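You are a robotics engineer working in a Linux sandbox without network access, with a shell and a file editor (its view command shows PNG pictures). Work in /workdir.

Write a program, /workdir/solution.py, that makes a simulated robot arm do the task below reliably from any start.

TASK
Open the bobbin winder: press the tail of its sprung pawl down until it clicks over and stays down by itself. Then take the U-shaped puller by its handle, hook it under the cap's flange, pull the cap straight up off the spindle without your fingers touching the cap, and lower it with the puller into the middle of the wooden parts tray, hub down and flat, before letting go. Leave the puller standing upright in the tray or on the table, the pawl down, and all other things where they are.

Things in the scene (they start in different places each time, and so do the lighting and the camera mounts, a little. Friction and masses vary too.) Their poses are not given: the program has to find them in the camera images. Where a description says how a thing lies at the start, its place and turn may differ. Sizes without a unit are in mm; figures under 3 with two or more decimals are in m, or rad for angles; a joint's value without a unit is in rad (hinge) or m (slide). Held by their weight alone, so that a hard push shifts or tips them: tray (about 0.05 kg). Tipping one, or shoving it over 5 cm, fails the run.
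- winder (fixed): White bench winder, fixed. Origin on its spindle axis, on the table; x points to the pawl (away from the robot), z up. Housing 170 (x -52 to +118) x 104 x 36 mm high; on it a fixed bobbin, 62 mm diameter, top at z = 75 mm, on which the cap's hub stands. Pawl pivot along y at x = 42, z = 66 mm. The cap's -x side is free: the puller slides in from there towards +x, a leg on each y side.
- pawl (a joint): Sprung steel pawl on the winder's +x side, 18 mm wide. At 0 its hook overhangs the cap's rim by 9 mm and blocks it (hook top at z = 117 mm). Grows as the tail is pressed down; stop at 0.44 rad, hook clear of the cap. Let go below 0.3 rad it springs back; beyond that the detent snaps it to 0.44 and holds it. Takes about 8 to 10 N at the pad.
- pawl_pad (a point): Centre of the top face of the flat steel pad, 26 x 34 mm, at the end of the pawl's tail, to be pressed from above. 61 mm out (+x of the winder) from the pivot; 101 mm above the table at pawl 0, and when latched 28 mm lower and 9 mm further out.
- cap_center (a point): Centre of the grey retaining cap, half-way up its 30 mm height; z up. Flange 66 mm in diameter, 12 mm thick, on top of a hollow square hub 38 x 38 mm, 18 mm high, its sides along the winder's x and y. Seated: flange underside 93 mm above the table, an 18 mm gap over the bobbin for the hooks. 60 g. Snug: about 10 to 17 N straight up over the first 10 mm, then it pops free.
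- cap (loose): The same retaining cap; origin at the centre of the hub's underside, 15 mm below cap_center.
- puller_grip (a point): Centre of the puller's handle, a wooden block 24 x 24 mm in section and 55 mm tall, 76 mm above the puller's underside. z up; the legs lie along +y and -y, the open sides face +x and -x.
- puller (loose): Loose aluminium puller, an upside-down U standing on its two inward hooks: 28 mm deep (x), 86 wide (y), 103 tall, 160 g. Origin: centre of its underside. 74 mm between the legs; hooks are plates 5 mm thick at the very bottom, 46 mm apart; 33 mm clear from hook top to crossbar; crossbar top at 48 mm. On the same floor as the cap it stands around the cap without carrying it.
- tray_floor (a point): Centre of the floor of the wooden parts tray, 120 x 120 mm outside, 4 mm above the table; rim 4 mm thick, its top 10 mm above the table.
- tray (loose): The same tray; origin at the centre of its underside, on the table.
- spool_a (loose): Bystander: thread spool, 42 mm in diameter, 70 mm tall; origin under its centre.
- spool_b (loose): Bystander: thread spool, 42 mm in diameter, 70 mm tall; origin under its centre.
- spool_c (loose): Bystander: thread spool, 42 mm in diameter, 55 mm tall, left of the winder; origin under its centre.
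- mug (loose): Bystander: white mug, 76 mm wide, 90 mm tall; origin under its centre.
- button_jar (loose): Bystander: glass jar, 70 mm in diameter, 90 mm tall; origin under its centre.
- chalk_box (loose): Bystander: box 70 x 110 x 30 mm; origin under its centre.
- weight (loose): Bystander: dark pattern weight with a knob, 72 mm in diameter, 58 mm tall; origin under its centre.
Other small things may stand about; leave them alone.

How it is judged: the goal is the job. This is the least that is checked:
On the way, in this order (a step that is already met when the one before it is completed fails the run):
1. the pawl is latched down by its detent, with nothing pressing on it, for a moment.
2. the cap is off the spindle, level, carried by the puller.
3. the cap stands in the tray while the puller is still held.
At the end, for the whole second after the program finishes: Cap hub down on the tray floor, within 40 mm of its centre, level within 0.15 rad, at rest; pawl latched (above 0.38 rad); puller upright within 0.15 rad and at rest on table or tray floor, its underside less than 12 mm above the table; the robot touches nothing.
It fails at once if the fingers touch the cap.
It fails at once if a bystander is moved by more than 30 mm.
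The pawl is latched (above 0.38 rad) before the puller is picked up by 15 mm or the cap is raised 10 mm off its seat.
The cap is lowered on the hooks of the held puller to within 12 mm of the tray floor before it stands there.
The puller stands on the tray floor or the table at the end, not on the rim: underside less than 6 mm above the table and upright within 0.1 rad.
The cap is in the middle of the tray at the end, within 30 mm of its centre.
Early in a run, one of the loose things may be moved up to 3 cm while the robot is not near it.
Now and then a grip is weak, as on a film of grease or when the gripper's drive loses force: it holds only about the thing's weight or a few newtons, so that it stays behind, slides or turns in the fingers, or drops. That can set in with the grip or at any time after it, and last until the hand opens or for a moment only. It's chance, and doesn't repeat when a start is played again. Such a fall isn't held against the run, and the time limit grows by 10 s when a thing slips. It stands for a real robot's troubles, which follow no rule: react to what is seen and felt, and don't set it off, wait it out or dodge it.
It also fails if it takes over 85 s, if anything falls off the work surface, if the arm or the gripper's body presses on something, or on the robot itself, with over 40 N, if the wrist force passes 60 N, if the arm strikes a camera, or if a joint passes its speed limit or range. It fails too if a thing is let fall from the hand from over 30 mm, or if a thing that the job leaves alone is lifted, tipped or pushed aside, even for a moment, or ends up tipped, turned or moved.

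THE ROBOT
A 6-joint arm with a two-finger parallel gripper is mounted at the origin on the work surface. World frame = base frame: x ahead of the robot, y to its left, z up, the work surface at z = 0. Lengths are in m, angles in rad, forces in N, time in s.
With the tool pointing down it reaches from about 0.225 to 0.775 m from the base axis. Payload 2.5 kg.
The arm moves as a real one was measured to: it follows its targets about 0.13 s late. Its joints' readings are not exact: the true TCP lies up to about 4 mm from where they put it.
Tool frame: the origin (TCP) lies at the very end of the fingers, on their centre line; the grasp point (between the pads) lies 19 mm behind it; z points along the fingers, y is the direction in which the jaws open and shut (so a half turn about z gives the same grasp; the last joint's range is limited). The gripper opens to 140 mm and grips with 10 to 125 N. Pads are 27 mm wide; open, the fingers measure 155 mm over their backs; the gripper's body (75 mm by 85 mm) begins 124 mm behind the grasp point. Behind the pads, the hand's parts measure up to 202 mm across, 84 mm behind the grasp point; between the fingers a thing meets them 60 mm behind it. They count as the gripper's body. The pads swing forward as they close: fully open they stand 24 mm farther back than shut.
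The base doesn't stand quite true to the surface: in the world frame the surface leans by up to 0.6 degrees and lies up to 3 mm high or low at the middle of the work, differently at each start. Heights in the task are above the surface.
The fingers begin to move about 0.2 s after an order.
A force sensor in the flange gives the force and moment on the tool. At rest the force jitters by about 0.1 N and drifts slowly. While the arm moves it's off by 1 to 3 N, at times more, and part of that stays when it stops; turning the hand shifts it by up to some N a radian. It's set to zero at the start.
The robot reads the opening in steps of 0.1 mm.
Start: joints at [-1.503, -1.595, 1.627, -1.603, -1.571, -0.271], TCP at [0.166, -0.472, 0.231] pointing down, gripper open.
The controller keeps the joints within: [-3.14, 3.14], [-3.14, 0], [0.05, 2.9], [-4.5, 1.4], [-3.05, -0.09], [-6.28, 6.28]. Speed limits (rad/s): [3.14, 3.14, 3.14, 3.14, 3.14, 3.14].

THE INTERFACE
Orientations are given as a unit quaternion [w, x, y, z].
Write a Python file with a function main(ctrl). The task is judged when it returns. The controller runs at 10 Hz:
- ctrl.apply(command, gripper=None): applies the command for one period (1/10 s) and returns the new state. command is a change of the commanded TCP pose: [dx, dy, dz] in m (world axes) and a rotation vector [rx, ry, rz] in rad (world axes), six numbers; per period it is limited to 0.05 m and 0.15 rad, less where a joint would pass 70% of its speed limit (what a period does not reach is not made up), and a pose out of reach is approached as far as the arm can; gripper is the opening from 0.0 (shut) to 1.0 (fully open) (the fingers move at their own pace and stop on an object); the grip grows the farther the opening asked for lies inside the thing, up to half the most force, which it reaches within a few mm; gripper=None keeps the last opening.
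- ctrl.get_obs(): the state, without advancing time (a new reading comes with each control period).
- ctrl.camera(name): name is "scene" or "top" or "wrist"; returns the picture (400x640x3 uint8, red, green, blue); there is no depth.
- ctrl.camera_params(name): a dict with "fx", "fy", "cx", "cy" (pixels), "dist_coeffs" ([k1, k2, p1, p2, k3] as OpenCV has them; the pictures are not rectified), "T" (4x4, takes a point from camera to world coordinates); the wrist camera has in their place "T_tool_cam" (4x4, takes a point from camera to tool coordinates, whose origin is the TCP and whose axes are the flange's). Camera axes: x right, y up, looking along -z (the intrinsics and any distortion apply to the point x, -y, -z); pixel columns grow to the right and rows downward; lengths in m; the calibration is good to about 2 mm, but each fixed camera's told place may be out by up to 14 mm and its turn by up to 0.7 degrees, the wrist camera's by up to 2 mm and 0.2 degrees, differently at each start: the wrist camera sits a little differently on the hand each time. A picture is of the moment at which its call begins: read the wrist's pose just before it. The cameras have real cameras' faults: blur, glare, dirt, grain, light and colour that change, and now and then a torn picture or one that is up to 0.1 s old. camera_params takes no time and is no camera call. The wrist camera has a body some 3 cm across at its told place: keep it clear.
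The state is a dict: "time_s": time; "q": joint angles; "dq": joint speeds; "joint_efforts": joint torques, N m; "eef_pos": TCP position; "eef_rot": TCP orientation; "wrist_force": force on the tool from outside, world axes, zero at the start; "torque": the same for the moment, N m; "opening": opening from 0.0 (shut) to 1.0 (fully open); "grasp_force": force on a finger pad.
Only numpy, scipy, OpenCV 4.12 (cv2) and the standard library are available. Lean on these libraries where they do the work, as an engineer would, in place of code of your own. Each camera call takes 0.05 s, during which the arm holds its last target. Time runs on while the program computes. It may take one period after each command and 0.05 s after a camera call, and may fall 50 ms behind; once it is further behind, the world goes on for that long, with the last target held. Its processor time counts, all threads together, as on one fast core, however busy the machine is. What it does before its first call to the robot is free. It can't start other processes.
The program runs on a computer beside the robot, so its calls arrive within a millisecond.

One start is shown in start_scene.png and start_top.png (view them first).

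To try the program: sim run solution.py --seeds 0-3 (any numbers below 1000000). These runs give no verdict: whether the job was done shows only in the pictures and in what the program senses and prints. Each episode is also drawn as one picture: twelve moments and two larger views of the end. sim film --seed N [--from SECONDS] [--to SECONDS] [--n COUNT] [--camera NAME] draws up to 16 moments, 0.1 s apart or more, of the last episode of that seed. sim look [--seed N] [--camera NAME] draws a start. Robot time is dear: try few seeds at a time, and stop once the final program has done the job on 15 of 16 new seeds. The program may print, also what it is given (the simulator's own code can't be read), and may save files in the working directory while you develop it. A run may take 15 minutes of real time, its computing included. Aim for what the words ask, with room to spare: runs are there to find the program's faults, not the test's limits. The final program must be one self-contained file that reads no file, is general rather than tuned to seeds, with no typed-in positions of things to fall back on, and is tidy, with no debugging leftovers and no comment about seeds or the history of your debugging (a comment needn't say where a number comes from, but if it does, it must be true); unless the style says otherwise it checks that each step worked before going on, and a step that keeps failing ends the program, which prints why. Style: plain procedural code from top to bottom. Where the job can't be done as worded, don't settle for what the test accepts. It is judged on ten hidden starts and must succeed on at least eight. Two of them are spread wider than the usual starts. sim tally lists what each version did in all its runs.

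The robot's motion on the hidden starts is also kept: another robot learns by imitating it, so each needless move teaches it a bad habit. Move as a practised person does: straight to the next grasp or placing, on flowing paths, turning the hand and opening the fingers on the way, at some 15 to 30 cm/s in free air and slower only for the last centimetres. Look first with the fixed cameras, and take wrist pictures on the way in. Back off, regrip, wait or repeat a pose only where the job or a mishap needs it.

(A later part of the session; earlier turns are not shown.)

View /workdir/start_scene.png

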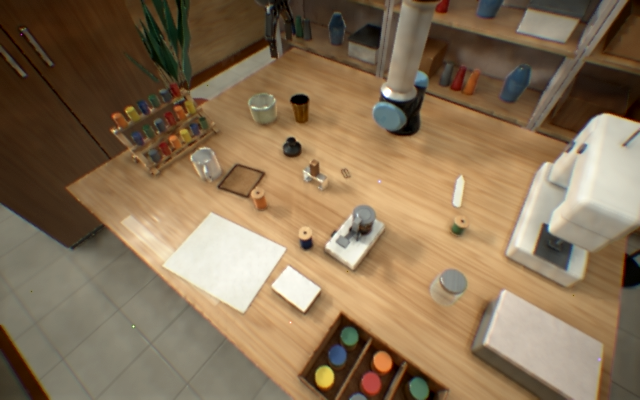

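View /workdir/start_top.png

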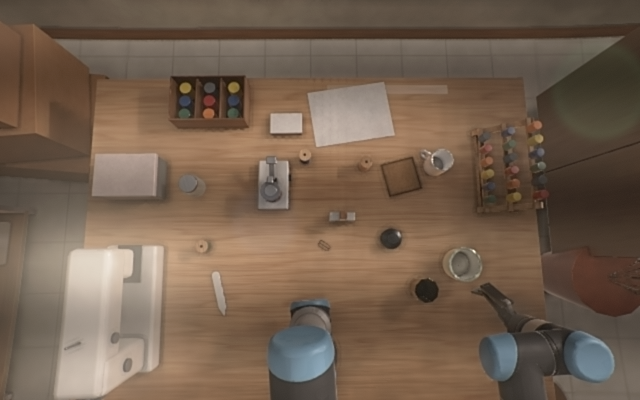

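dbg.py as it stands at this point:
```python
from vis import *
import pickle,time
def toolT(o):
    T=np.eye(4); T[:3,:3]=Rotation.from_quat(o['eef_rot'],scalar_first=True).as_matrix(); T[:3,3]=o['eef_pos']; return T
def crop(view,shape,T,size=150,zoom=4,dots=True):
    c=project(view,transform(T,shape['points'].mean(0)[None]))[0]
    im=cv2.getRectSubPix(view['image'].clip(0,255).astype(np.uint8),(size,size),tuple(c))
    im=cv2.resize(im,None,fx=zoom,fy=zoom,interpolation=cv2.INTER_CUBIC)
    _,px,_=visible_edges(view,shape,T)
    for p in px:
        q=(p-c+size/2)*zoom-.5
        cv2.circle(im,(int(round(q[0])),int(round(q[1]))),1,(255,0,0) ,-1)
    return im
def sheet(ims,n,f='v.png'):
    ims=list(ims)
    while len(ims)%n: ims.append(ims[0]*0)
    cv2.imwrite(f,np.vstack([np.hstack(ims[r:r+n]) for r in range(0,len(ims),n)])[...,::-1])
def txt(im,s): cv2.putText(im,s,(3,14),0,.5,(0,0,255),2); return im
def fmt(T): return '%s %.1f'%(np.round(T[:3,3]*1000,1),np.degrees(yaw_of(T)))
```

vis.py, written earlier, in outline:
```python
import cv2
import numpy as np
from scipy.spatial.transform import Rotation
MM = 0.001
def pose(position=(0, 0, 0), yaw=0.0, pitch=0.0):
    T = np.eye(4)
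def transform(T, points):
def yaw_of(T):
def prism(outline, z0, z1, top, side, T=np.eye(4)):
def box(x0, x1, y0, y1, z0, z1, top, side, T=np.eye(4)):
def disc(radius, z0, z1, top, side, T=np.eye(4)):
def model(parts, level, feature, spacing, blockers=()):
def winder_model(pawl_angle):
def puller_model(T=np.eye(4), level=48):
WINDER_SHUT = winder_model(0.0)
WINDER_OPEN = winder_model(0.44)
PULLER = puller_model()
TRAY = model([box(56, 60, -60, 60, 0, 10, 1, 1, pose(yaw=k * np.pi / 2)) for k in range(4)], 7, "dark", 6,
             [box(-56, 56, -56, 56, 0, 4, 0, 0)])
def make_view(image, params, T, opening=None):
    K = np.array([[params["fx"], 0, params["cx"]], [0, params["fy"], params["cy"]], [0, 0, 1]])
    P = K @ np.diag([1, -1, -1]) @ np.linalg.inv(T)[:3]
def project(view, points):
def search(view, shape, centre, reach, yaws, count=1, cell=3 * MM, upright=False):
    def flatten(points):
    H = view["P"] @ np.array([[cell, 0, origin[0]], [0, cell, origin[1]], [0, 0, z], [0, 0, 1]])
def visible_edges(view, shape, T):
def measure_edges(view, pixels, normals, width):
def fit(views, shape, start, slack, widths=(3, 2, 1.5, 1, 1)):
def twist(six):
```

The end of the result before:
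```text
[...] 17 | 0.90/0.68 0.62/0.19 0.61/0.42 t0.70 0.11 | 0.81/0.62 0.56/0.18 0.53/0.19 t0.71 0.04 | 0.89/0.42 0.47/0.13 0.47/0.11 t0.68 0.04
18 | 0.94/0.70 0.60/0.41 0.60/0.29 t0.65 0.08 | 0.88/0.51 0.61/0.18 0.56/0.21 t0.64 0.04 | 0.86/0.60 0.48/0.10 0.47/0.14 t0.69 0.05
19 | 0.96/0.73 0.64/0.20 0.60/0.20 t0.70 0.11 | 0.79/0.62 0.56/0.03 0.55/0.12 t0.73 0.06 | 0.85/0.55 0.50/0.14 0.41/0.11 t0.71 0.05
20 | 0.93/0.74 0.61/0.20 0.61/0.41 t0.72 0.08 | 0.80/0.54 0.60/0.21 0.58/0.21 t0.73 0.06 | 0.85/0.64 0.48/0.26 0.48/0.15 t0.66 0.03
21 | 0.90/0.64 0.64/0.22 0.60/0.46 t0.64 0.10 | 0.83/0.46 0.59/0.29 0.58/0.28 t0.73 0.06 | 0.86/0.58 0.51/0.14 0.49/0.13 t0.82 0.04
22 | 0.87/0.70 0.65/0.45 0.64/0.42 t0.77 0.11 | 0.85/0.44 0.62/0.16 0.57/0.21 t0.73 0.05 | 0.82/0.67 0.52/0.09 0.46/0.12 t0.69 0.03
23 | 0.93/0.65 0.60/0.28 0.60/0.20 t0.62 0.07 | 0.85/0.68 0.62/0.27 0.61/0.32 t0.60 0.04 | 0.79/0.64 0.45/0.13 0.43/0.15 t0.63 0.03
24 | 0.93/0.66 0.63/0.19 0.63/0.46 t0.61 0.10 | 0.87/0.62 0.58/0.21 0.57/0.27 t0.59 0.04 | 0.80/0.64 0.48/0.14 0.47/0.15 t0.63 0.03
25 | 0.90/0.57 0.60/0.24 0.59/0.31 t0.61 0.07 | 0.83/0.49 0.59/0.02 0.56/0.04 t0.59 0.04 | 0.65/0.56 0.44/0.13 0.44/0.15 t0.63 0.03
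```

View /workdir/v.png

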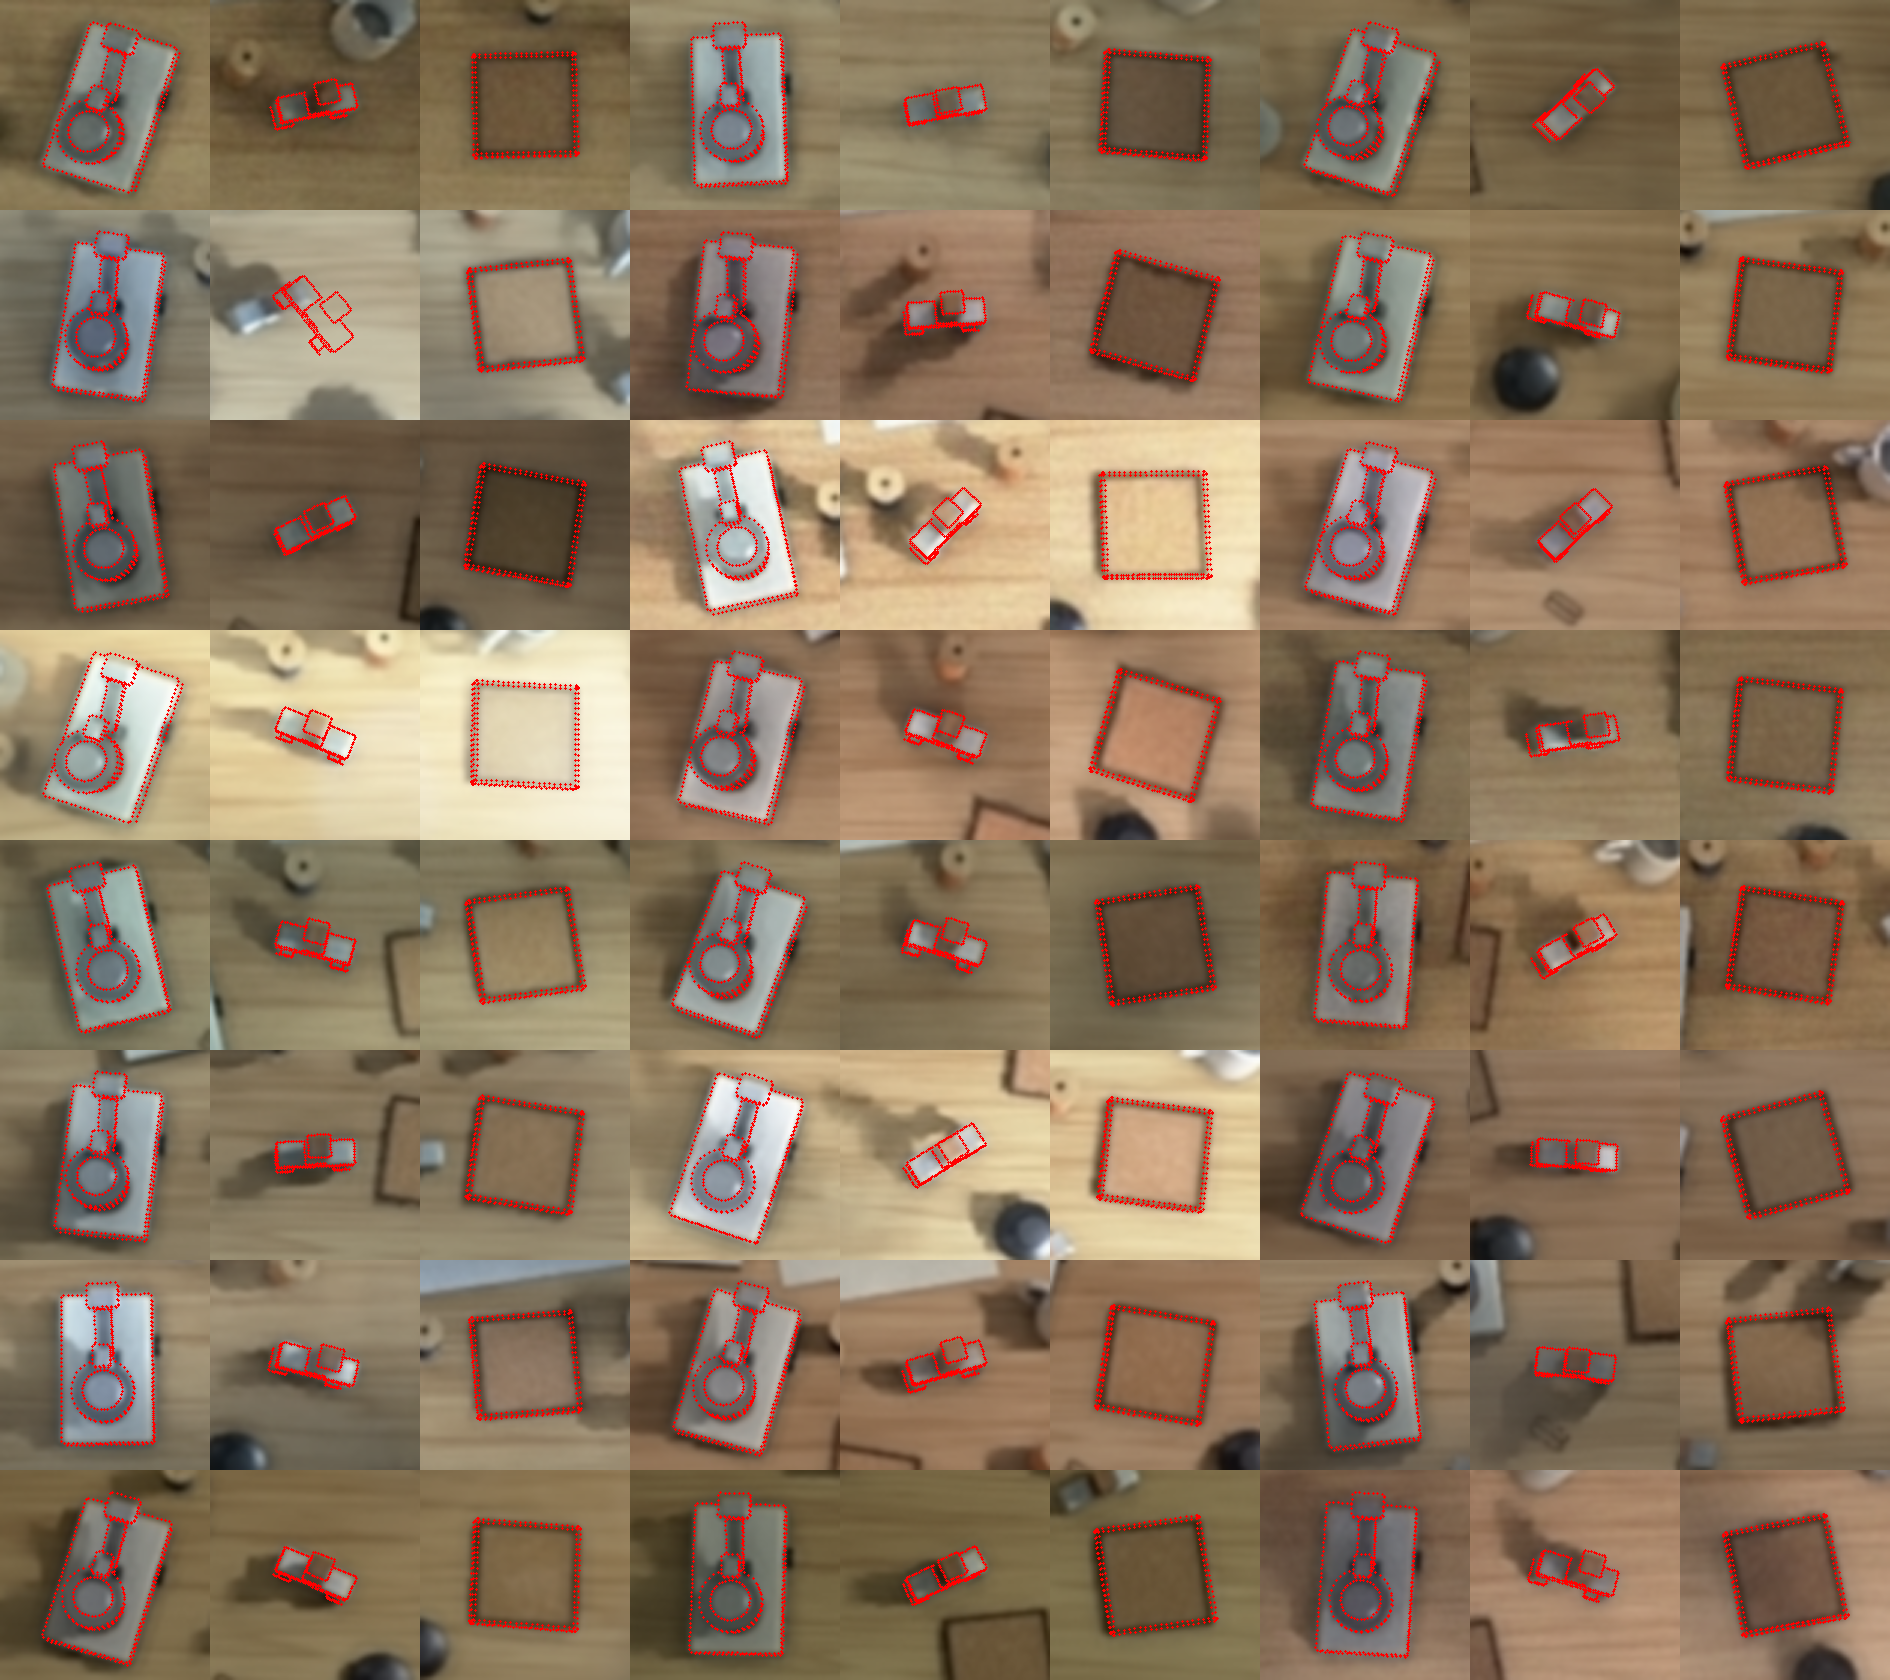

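```bash
cd /workdir; cat > t2.py <<'E'
from dbg import *
out,p=pickle.load(open('data/e0.pkl','rb'))
V=[make_view(i,p,toolT(o)@p['T_tool_cam'],o['opening']) for o,i in out]
ims=[]
for sh,c,yaws,ks in ((WINDER_SHUT,[.455,.2,0],np.radians(np.arange(-30,1,10)),(0,2,5,6,8,9,10,11)),(PULLER,[.585,-.17,0],np.radians(np.arange(-30,31,10)),(0,1,2,3,4,5,6,7)),(TRAY,[.424,-.187,0],np.radians(np.arange(-0,21,10)),(0,1,6,8))):
    for k in ks:
        t=time.process_time()
        sc,T=search(V[k],sh,np.array(c),.05,yaws)[0]
        t1=time.process_time()
        T,q=fit([V[k]],sh,T,[.02,.02,0.01,0,0,.3])
        print(k,'%.2f %.2f'%(sc,q),fmt(T),'%.3f %.3f'%(t1-t,time.process_time()-t1))
        if sh is not TRAY: ims.append(crop(V[k],sh,T,*((160,3) if sh is WINDER_SHUT else (96,5))))
    T,q=fit([V[k] for k in ks],sh,T,[.02,.02,0.01,0,0,.3]); print('all',fmt(T),q)
    print([ fmt(fit([V[k]],sh,T,[.02,.02,0.0,0,0,.3])[0]) for k in ks])
sheet(ims,4)
import cProfile
cProfile.run("search(V[0],PULLER,np.array([.5,0,0]),(.28,.5),np.radians(np.arange(-90,90,15)),3,.004)",sort='tottime',filename='pp')
import pstats; pstats.Stats('pp').sort_stats('tottime').print_stats(5)
E
export OMP_NUM_THREADS=1 OPENBLAS_NUM_THREADS=1; python3 t2.py
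```

View /workdir/v.png

```text
0 0.75 0.34 [437.7 226.6   6.1] -19.1 0.109 0.030
2 0.75 0.36 [434.8 229.1   3.1] -19.2 0.097 0.027
5 0.76 0.41 [436.1 228.    3.9] -19.2 0.092 0.027
6 0.81 0.44 [438.2 223.4   7. ] -19.2 0.090 0.025
8 0.79 0.52 [438.8 223.    8.3] -18.9 0.093 0.024
9 0.88 0.52 [437.2 224.3   7.3] -18.9 0.107 0.026
10 0.79 0.34 [436.3 226.2   3.9] -19.1 0.098 0.028
11 0.79 0.26 [438.6 219.4   3.2] -18.5 0.099 0.025
all [438.3 222.9   2.6] -19.0 0.2354271113872528
['[436.2 224.7   2.6] -20.0', '[434.7 224.    2.6] -20.0', '[435.8 229.1   2.6] -19.2', '[438.2 224.8   2.6] -19.2', '[438.  222.8   2.6] -18.9', '[438.1 224.    2.6] -18.4', '[438.6 225.6   2.6] -19.0', '[438.8 221.6   2.6] -19.6']
0 0.86 0.52 [ 584.6 -166.6    1.7] -7.1 0.088 0.015
1 0.80 0.45 [ 584.8 -167.     2.1] -5.7 0.088 0.013
2 0.88 0.56 [ 582.8 -167.2    1.7] -5.2 0.087 0.012
3 0.85 0.51 [ 5.912e+02 -1.540e+02 -1.000e-01] -6.0 0.088 0.012
4 0.86 0.42 [ 593.1 -154.5    2.3] -6.5 0.087 0.013
5 0.92 0.49 [ 5.932e+02 -1.535e+02  4.000e-01] -6.7 0.088 0.012
6 0.82 0.44 [ 596.7 -163.5  -10.2] -4.2 0.103 0.016
7 0.85 0.56 [ 5.933e+02 -1.563e+02  4.000e-01] -6.9 0.116 0.013
all [ 593.4 -154.3    2.8] -6.5 0.3090437948703766
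['[ 594.  -152.1    2.8] -5.9', '[ 592.7 -153.6    2.8] -10.9', '[ 584.7 -151.7    2.8] -5.7', '[ 591.9 -154.2    2.8] -6.0', '[ 593.  -154.5    2.8] -6.6', '[ 593.  -153.8    2.8] -6.7', '[ 593.9 -154.4    2.8] -4.4', '[ 593.6 -154.5    2.8] -6.4']
0 0.92 0.48 [ 419.1 -186.     6.4] 11.4 0.048 0.012
1 0.78 0.43 [ 419.2 -188.6   -1.7] 11.2 0.049 0.011
6 0.91 0.54 [ 420.  -184.3    3.2] 11.2 0.048 0.012
8 0.88 0.59 [ 420.1 -185.3    2.1] 11.5 0.051 0.012
all [ 419.6 -185.9    1.3] 11.5 0.4684472680091858
['[ 419.5 -187.6    1.3] 11.5', '[ 419.2 -188.4    1.3] 11.1', '[ 419.4 -185.4    1.3] 11.1', '[ 419.9 -186.1    1.3] 11.6']
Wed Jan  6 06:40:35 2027    pp

         1394 function calls in 0.630 seconds

   Ordered by: internal time
   List reduced from 91 to 5 due to restriction <5>

   ncalls  tottime  percall  cumtime  percall filename:lineno(function)
       12    0.614    0.051    0.614    0.051 {matchTemplate}
        1    0.003    0.003    0.630    0.630 /workdir/vis.py:111(search)
      168    0.002    0.000    0.002    0.000 /workdir/vis.py:116(flatten)
        2    0.002    0.001    0.002    0.001 {warpPerspective}
      168    0.001    0.000    0.001    0.000 /workdir/vis.py:19(transform)
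```

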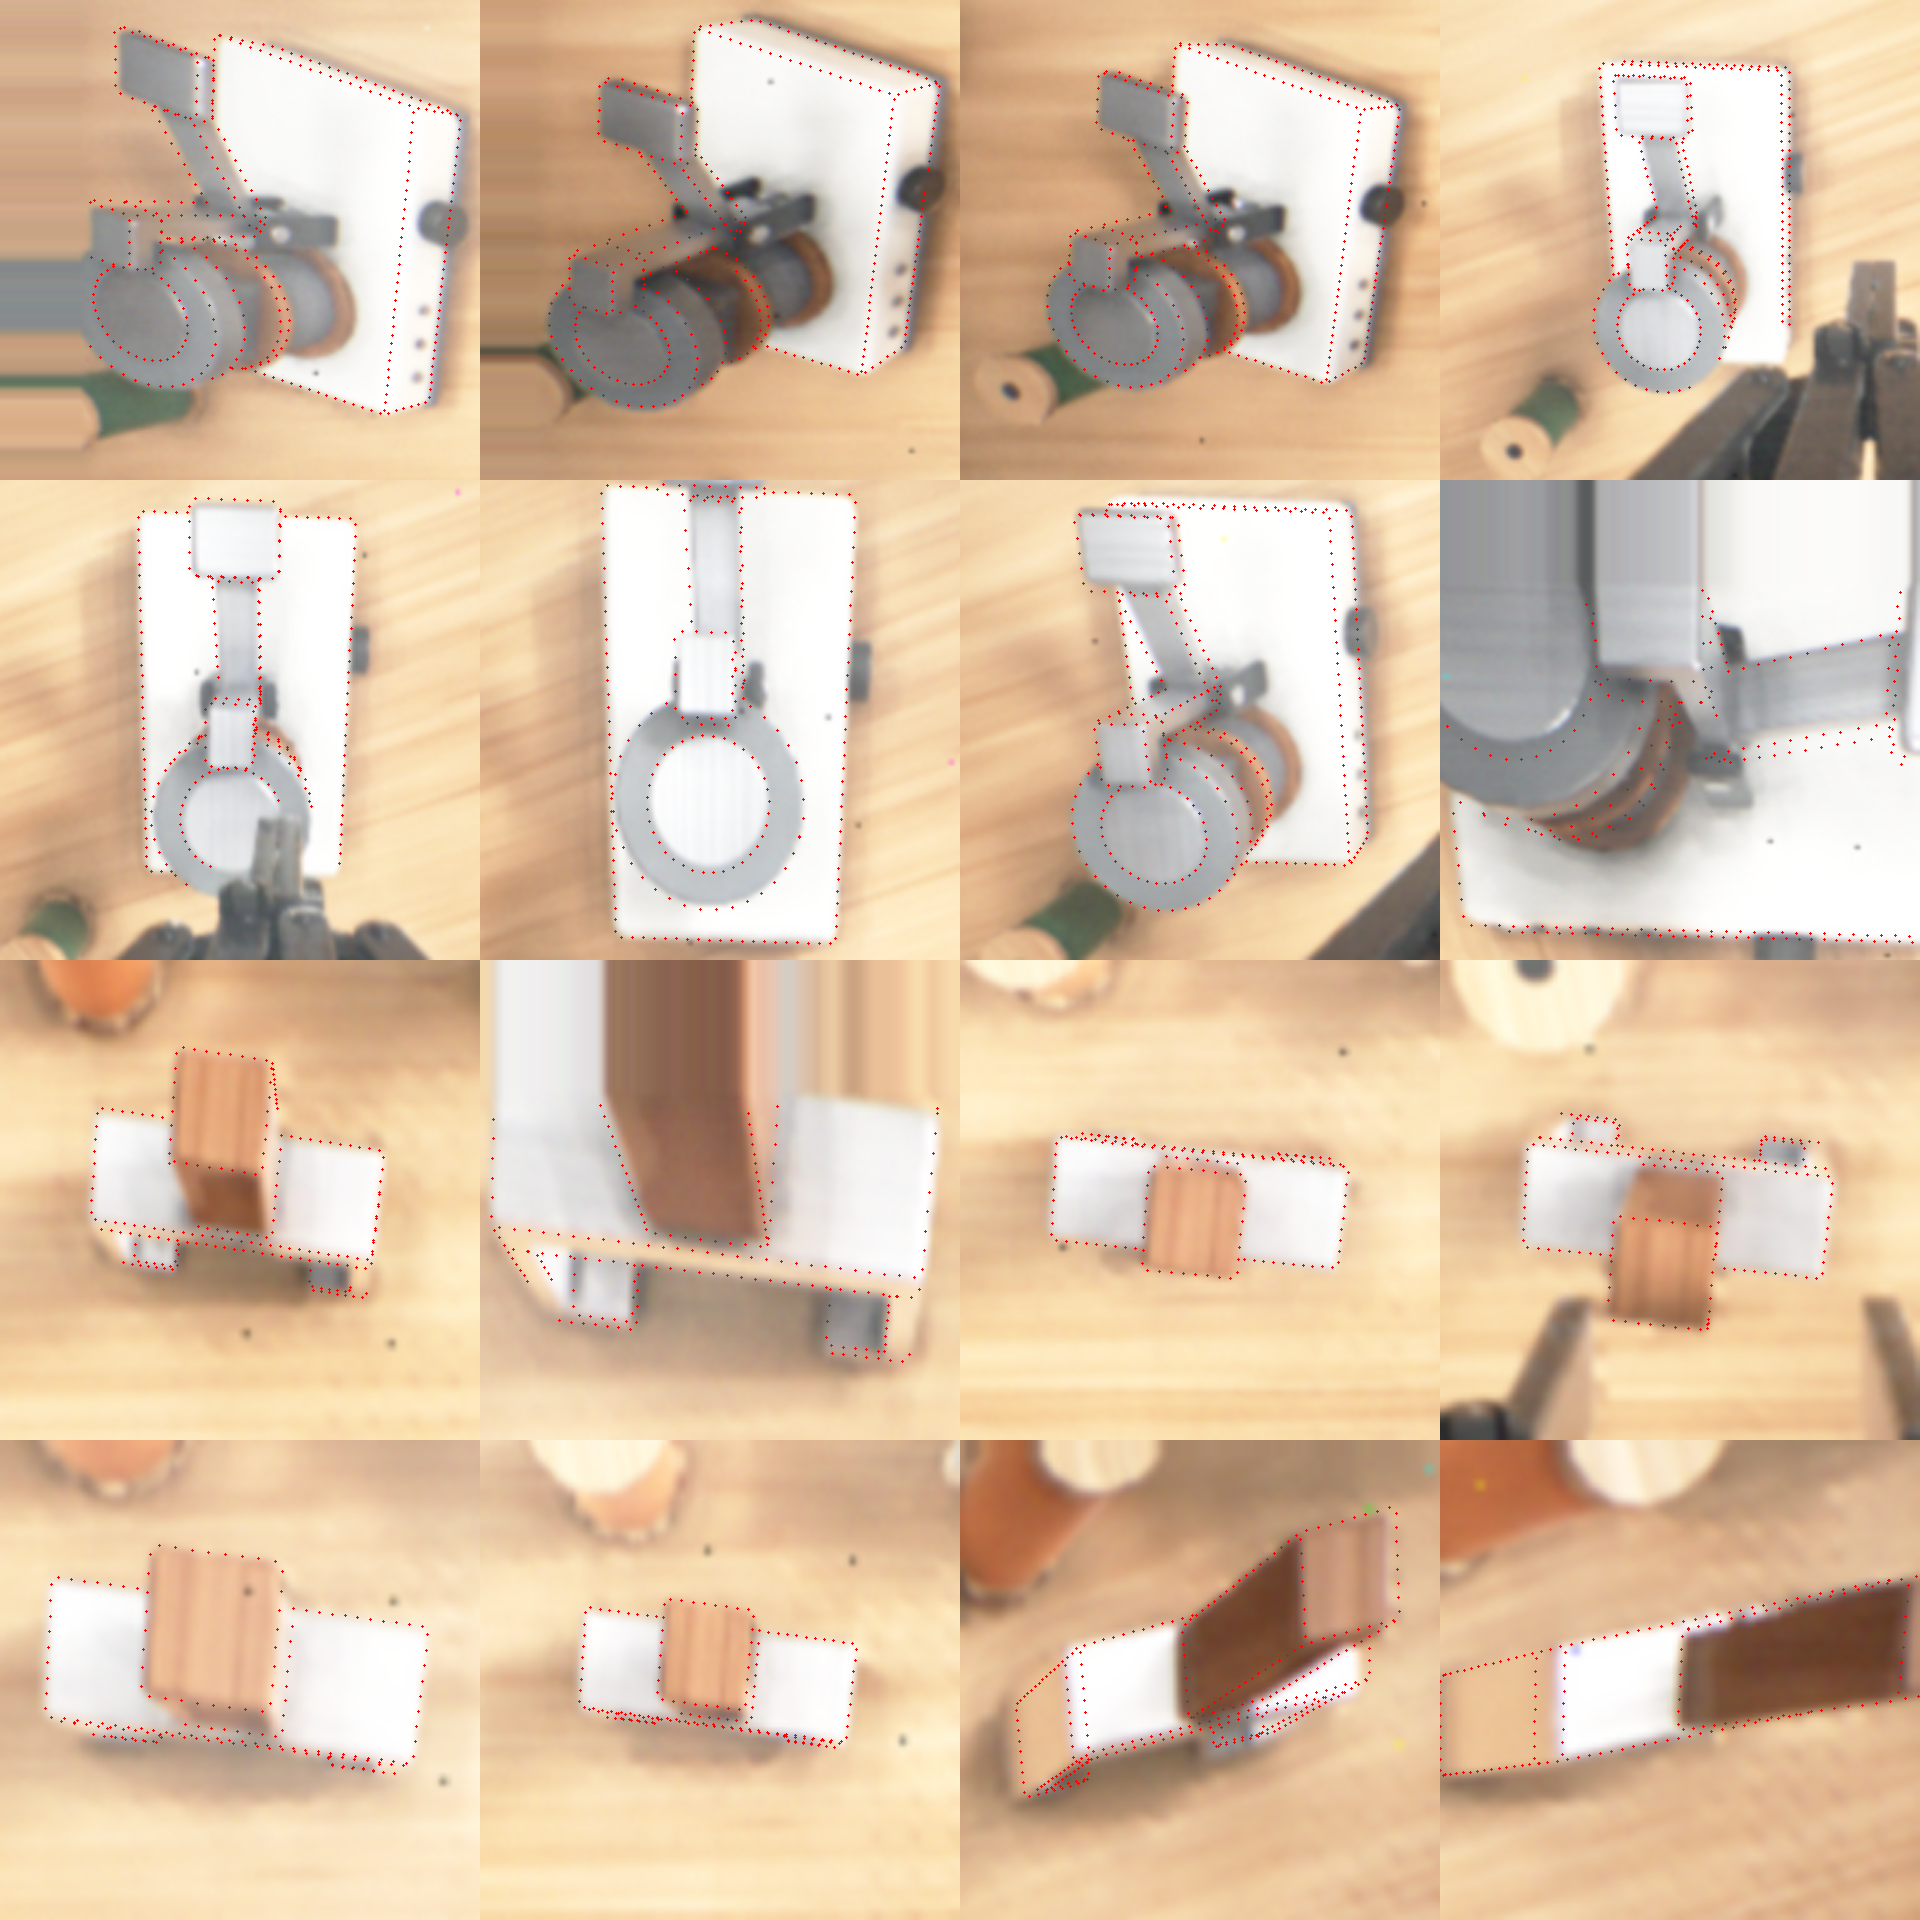

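```bash
cd /workdir; cat > t3.py <<'E'
from dbg import *
import scipy.fft as F
for S,s in (((180,290),35),((80,80),45)):
    a=np.random.rand(*S).astype('f'); b=np.random.rand(s,s).astype('f')
    for n,f in (('ccorr',lambda:cv2.matchTemplate(a,b,cv2.TM_CCORR)),('ncc',lambda:cv2.matchTemplate(a,b,cv2.TM_CCOEFF_NORMED)),('f2d',lambda:cv2.filter2D(a,-1,b)),('fft',lambda:F.irfft2(F.rfft2(b,(180,300) if S[0]>100 else S)))):
        f();t=time.process_time()
        for i in range(20): f()
        print(S,n,(time.process_time()-t)/20*1000)
out,p=pickle.load(open('data/e0.pkl','rb'))
V=[make_view(i,p,toolT(o)@p['T_tool_cam'],o['opening']) for o,i in out]
import vis
T0=pose((.438,.224,.005),np.radians(-19))
# per part: triangulated height and single-view height
names='housing bobbin cap disc tail upright hook pad'.split()
Ts={k:fit([V[k]],WINDER_SHUT,T0,[.02,.02,0.01,0,0,.3])[0] for k in (6,8,9,10)}
for i,n in enumerate(names):
    m=model([WINDER_SHUT['parts'][i]],36,'grey',2,WINDER_SHUT['solids'])
    r=[fit([V[k]],m,Ts[k],[.02,.02,0.03,0,0,0],(1.5,1,1)) for k in Ts]
    print(n,[fmt(T)+' %.2f'%q for T,q in r],'multi',fmt(fit([V[k] for k in Ts],m,Ts[9],[.02,.02,.03,0,0,0],(2,1.5,1,1))[0]))
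E
export OMP_NUM_THREADS=1 OPENBLAS_NUM_THREADS=1; python3 t3.py
```

```text
(180, 290) ccorr 0.7853971999999987
(180, 290) ncc 1.1518865499999975
(180, 290) f2d 17.9939547
(180, 290) fft 0.39204099999999853
(80, 80) ccorr 3.0367712000000044
(80, 80) ncc 3.116911450000004
(80, 80) f2d 4.894571549999993
(80, 80) fft 0.0980987999999905
housing ['[438.7 222.9   8.2] -19.2 0.53', '[438.5 223.2  10.8] -19.0 0.74', '[437.6 223.9  10.6] -18.9 0.68', '[439.1 223.7   6.9] -19.2 0.49'] multi [438.9 223.2   8.2] -18.9
bobbin ['[438.  223.    9.3] -19.2 0.52', '[439.4 224.4   6. ] -19.0 0.53', '[437.2 224.3   7.6] -18.9 0.00', '[436.5 225.7   3.6] -19.2 0.55'] multi [437.2 224.3   7.6] -18.9
cap ['[435.4 226.7   1. ] -19.2 0.57', '[436.7 224.4   2. ] -19.0 0.64', '[438.3 224.1   3.4] -18.9 0.67', '[436.4 226.4   4.1] -19.2 0.52'] multi [437.4 223.5   6.9] -18.9
disc ['[432.5 230.7  -8.4] -19.2 0.60', '[434.9 224.2  -1.6] -19.0 0.58', '[439.4 224.7  -5.9] -18.9 0.67', '[434.8 231.6  -2.7] -19.2 0.35'] multi [437.4 224.    4.8] -18.9
tail ['[439.6 225.6  -1.6] -19.2 0.42', '[441.8 224.1 -16.1] -19.0 0.49', '[448.1 223.1 -17.5] -18.9 0.49', '[439.8 227.8   3.2] -19.2 0.25'] multi [436.3 224.8   6.8] -18.9
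upright ['[440.  221.9   6.2] -19.2 0.32', '[435.3 225.3   1.1] -19.0 0.52', '[433.9 225.5  10.7] -18.9 0.46', '[438.8 224.2   6.9] -19.2 0.24'] multi [435.5 225.1   8.6] -18.9
hook ['[ 4.361e+02  2.263e+02 -1.000e-01] -19.2 0.30', '[433.9 226.1 -14.1] -19.0 0.56', '[436.4 223.4  17.8] -18.9 0.44', '[437.  226.2   2.5] -19.2 0.25'] multi [438.2 222.7   6.5] -18.9
pad ['[438.3 226.8  -2.5] -19.2 0.45', '[440.  224.3  -7.3] -19.0 0.39', '[439.1 224.    1.1] -18.9 0.28', '[439.5 228.9  -1.3] -19.2 0.52'] multi [437.7 222.5   7.4] -18.9
```

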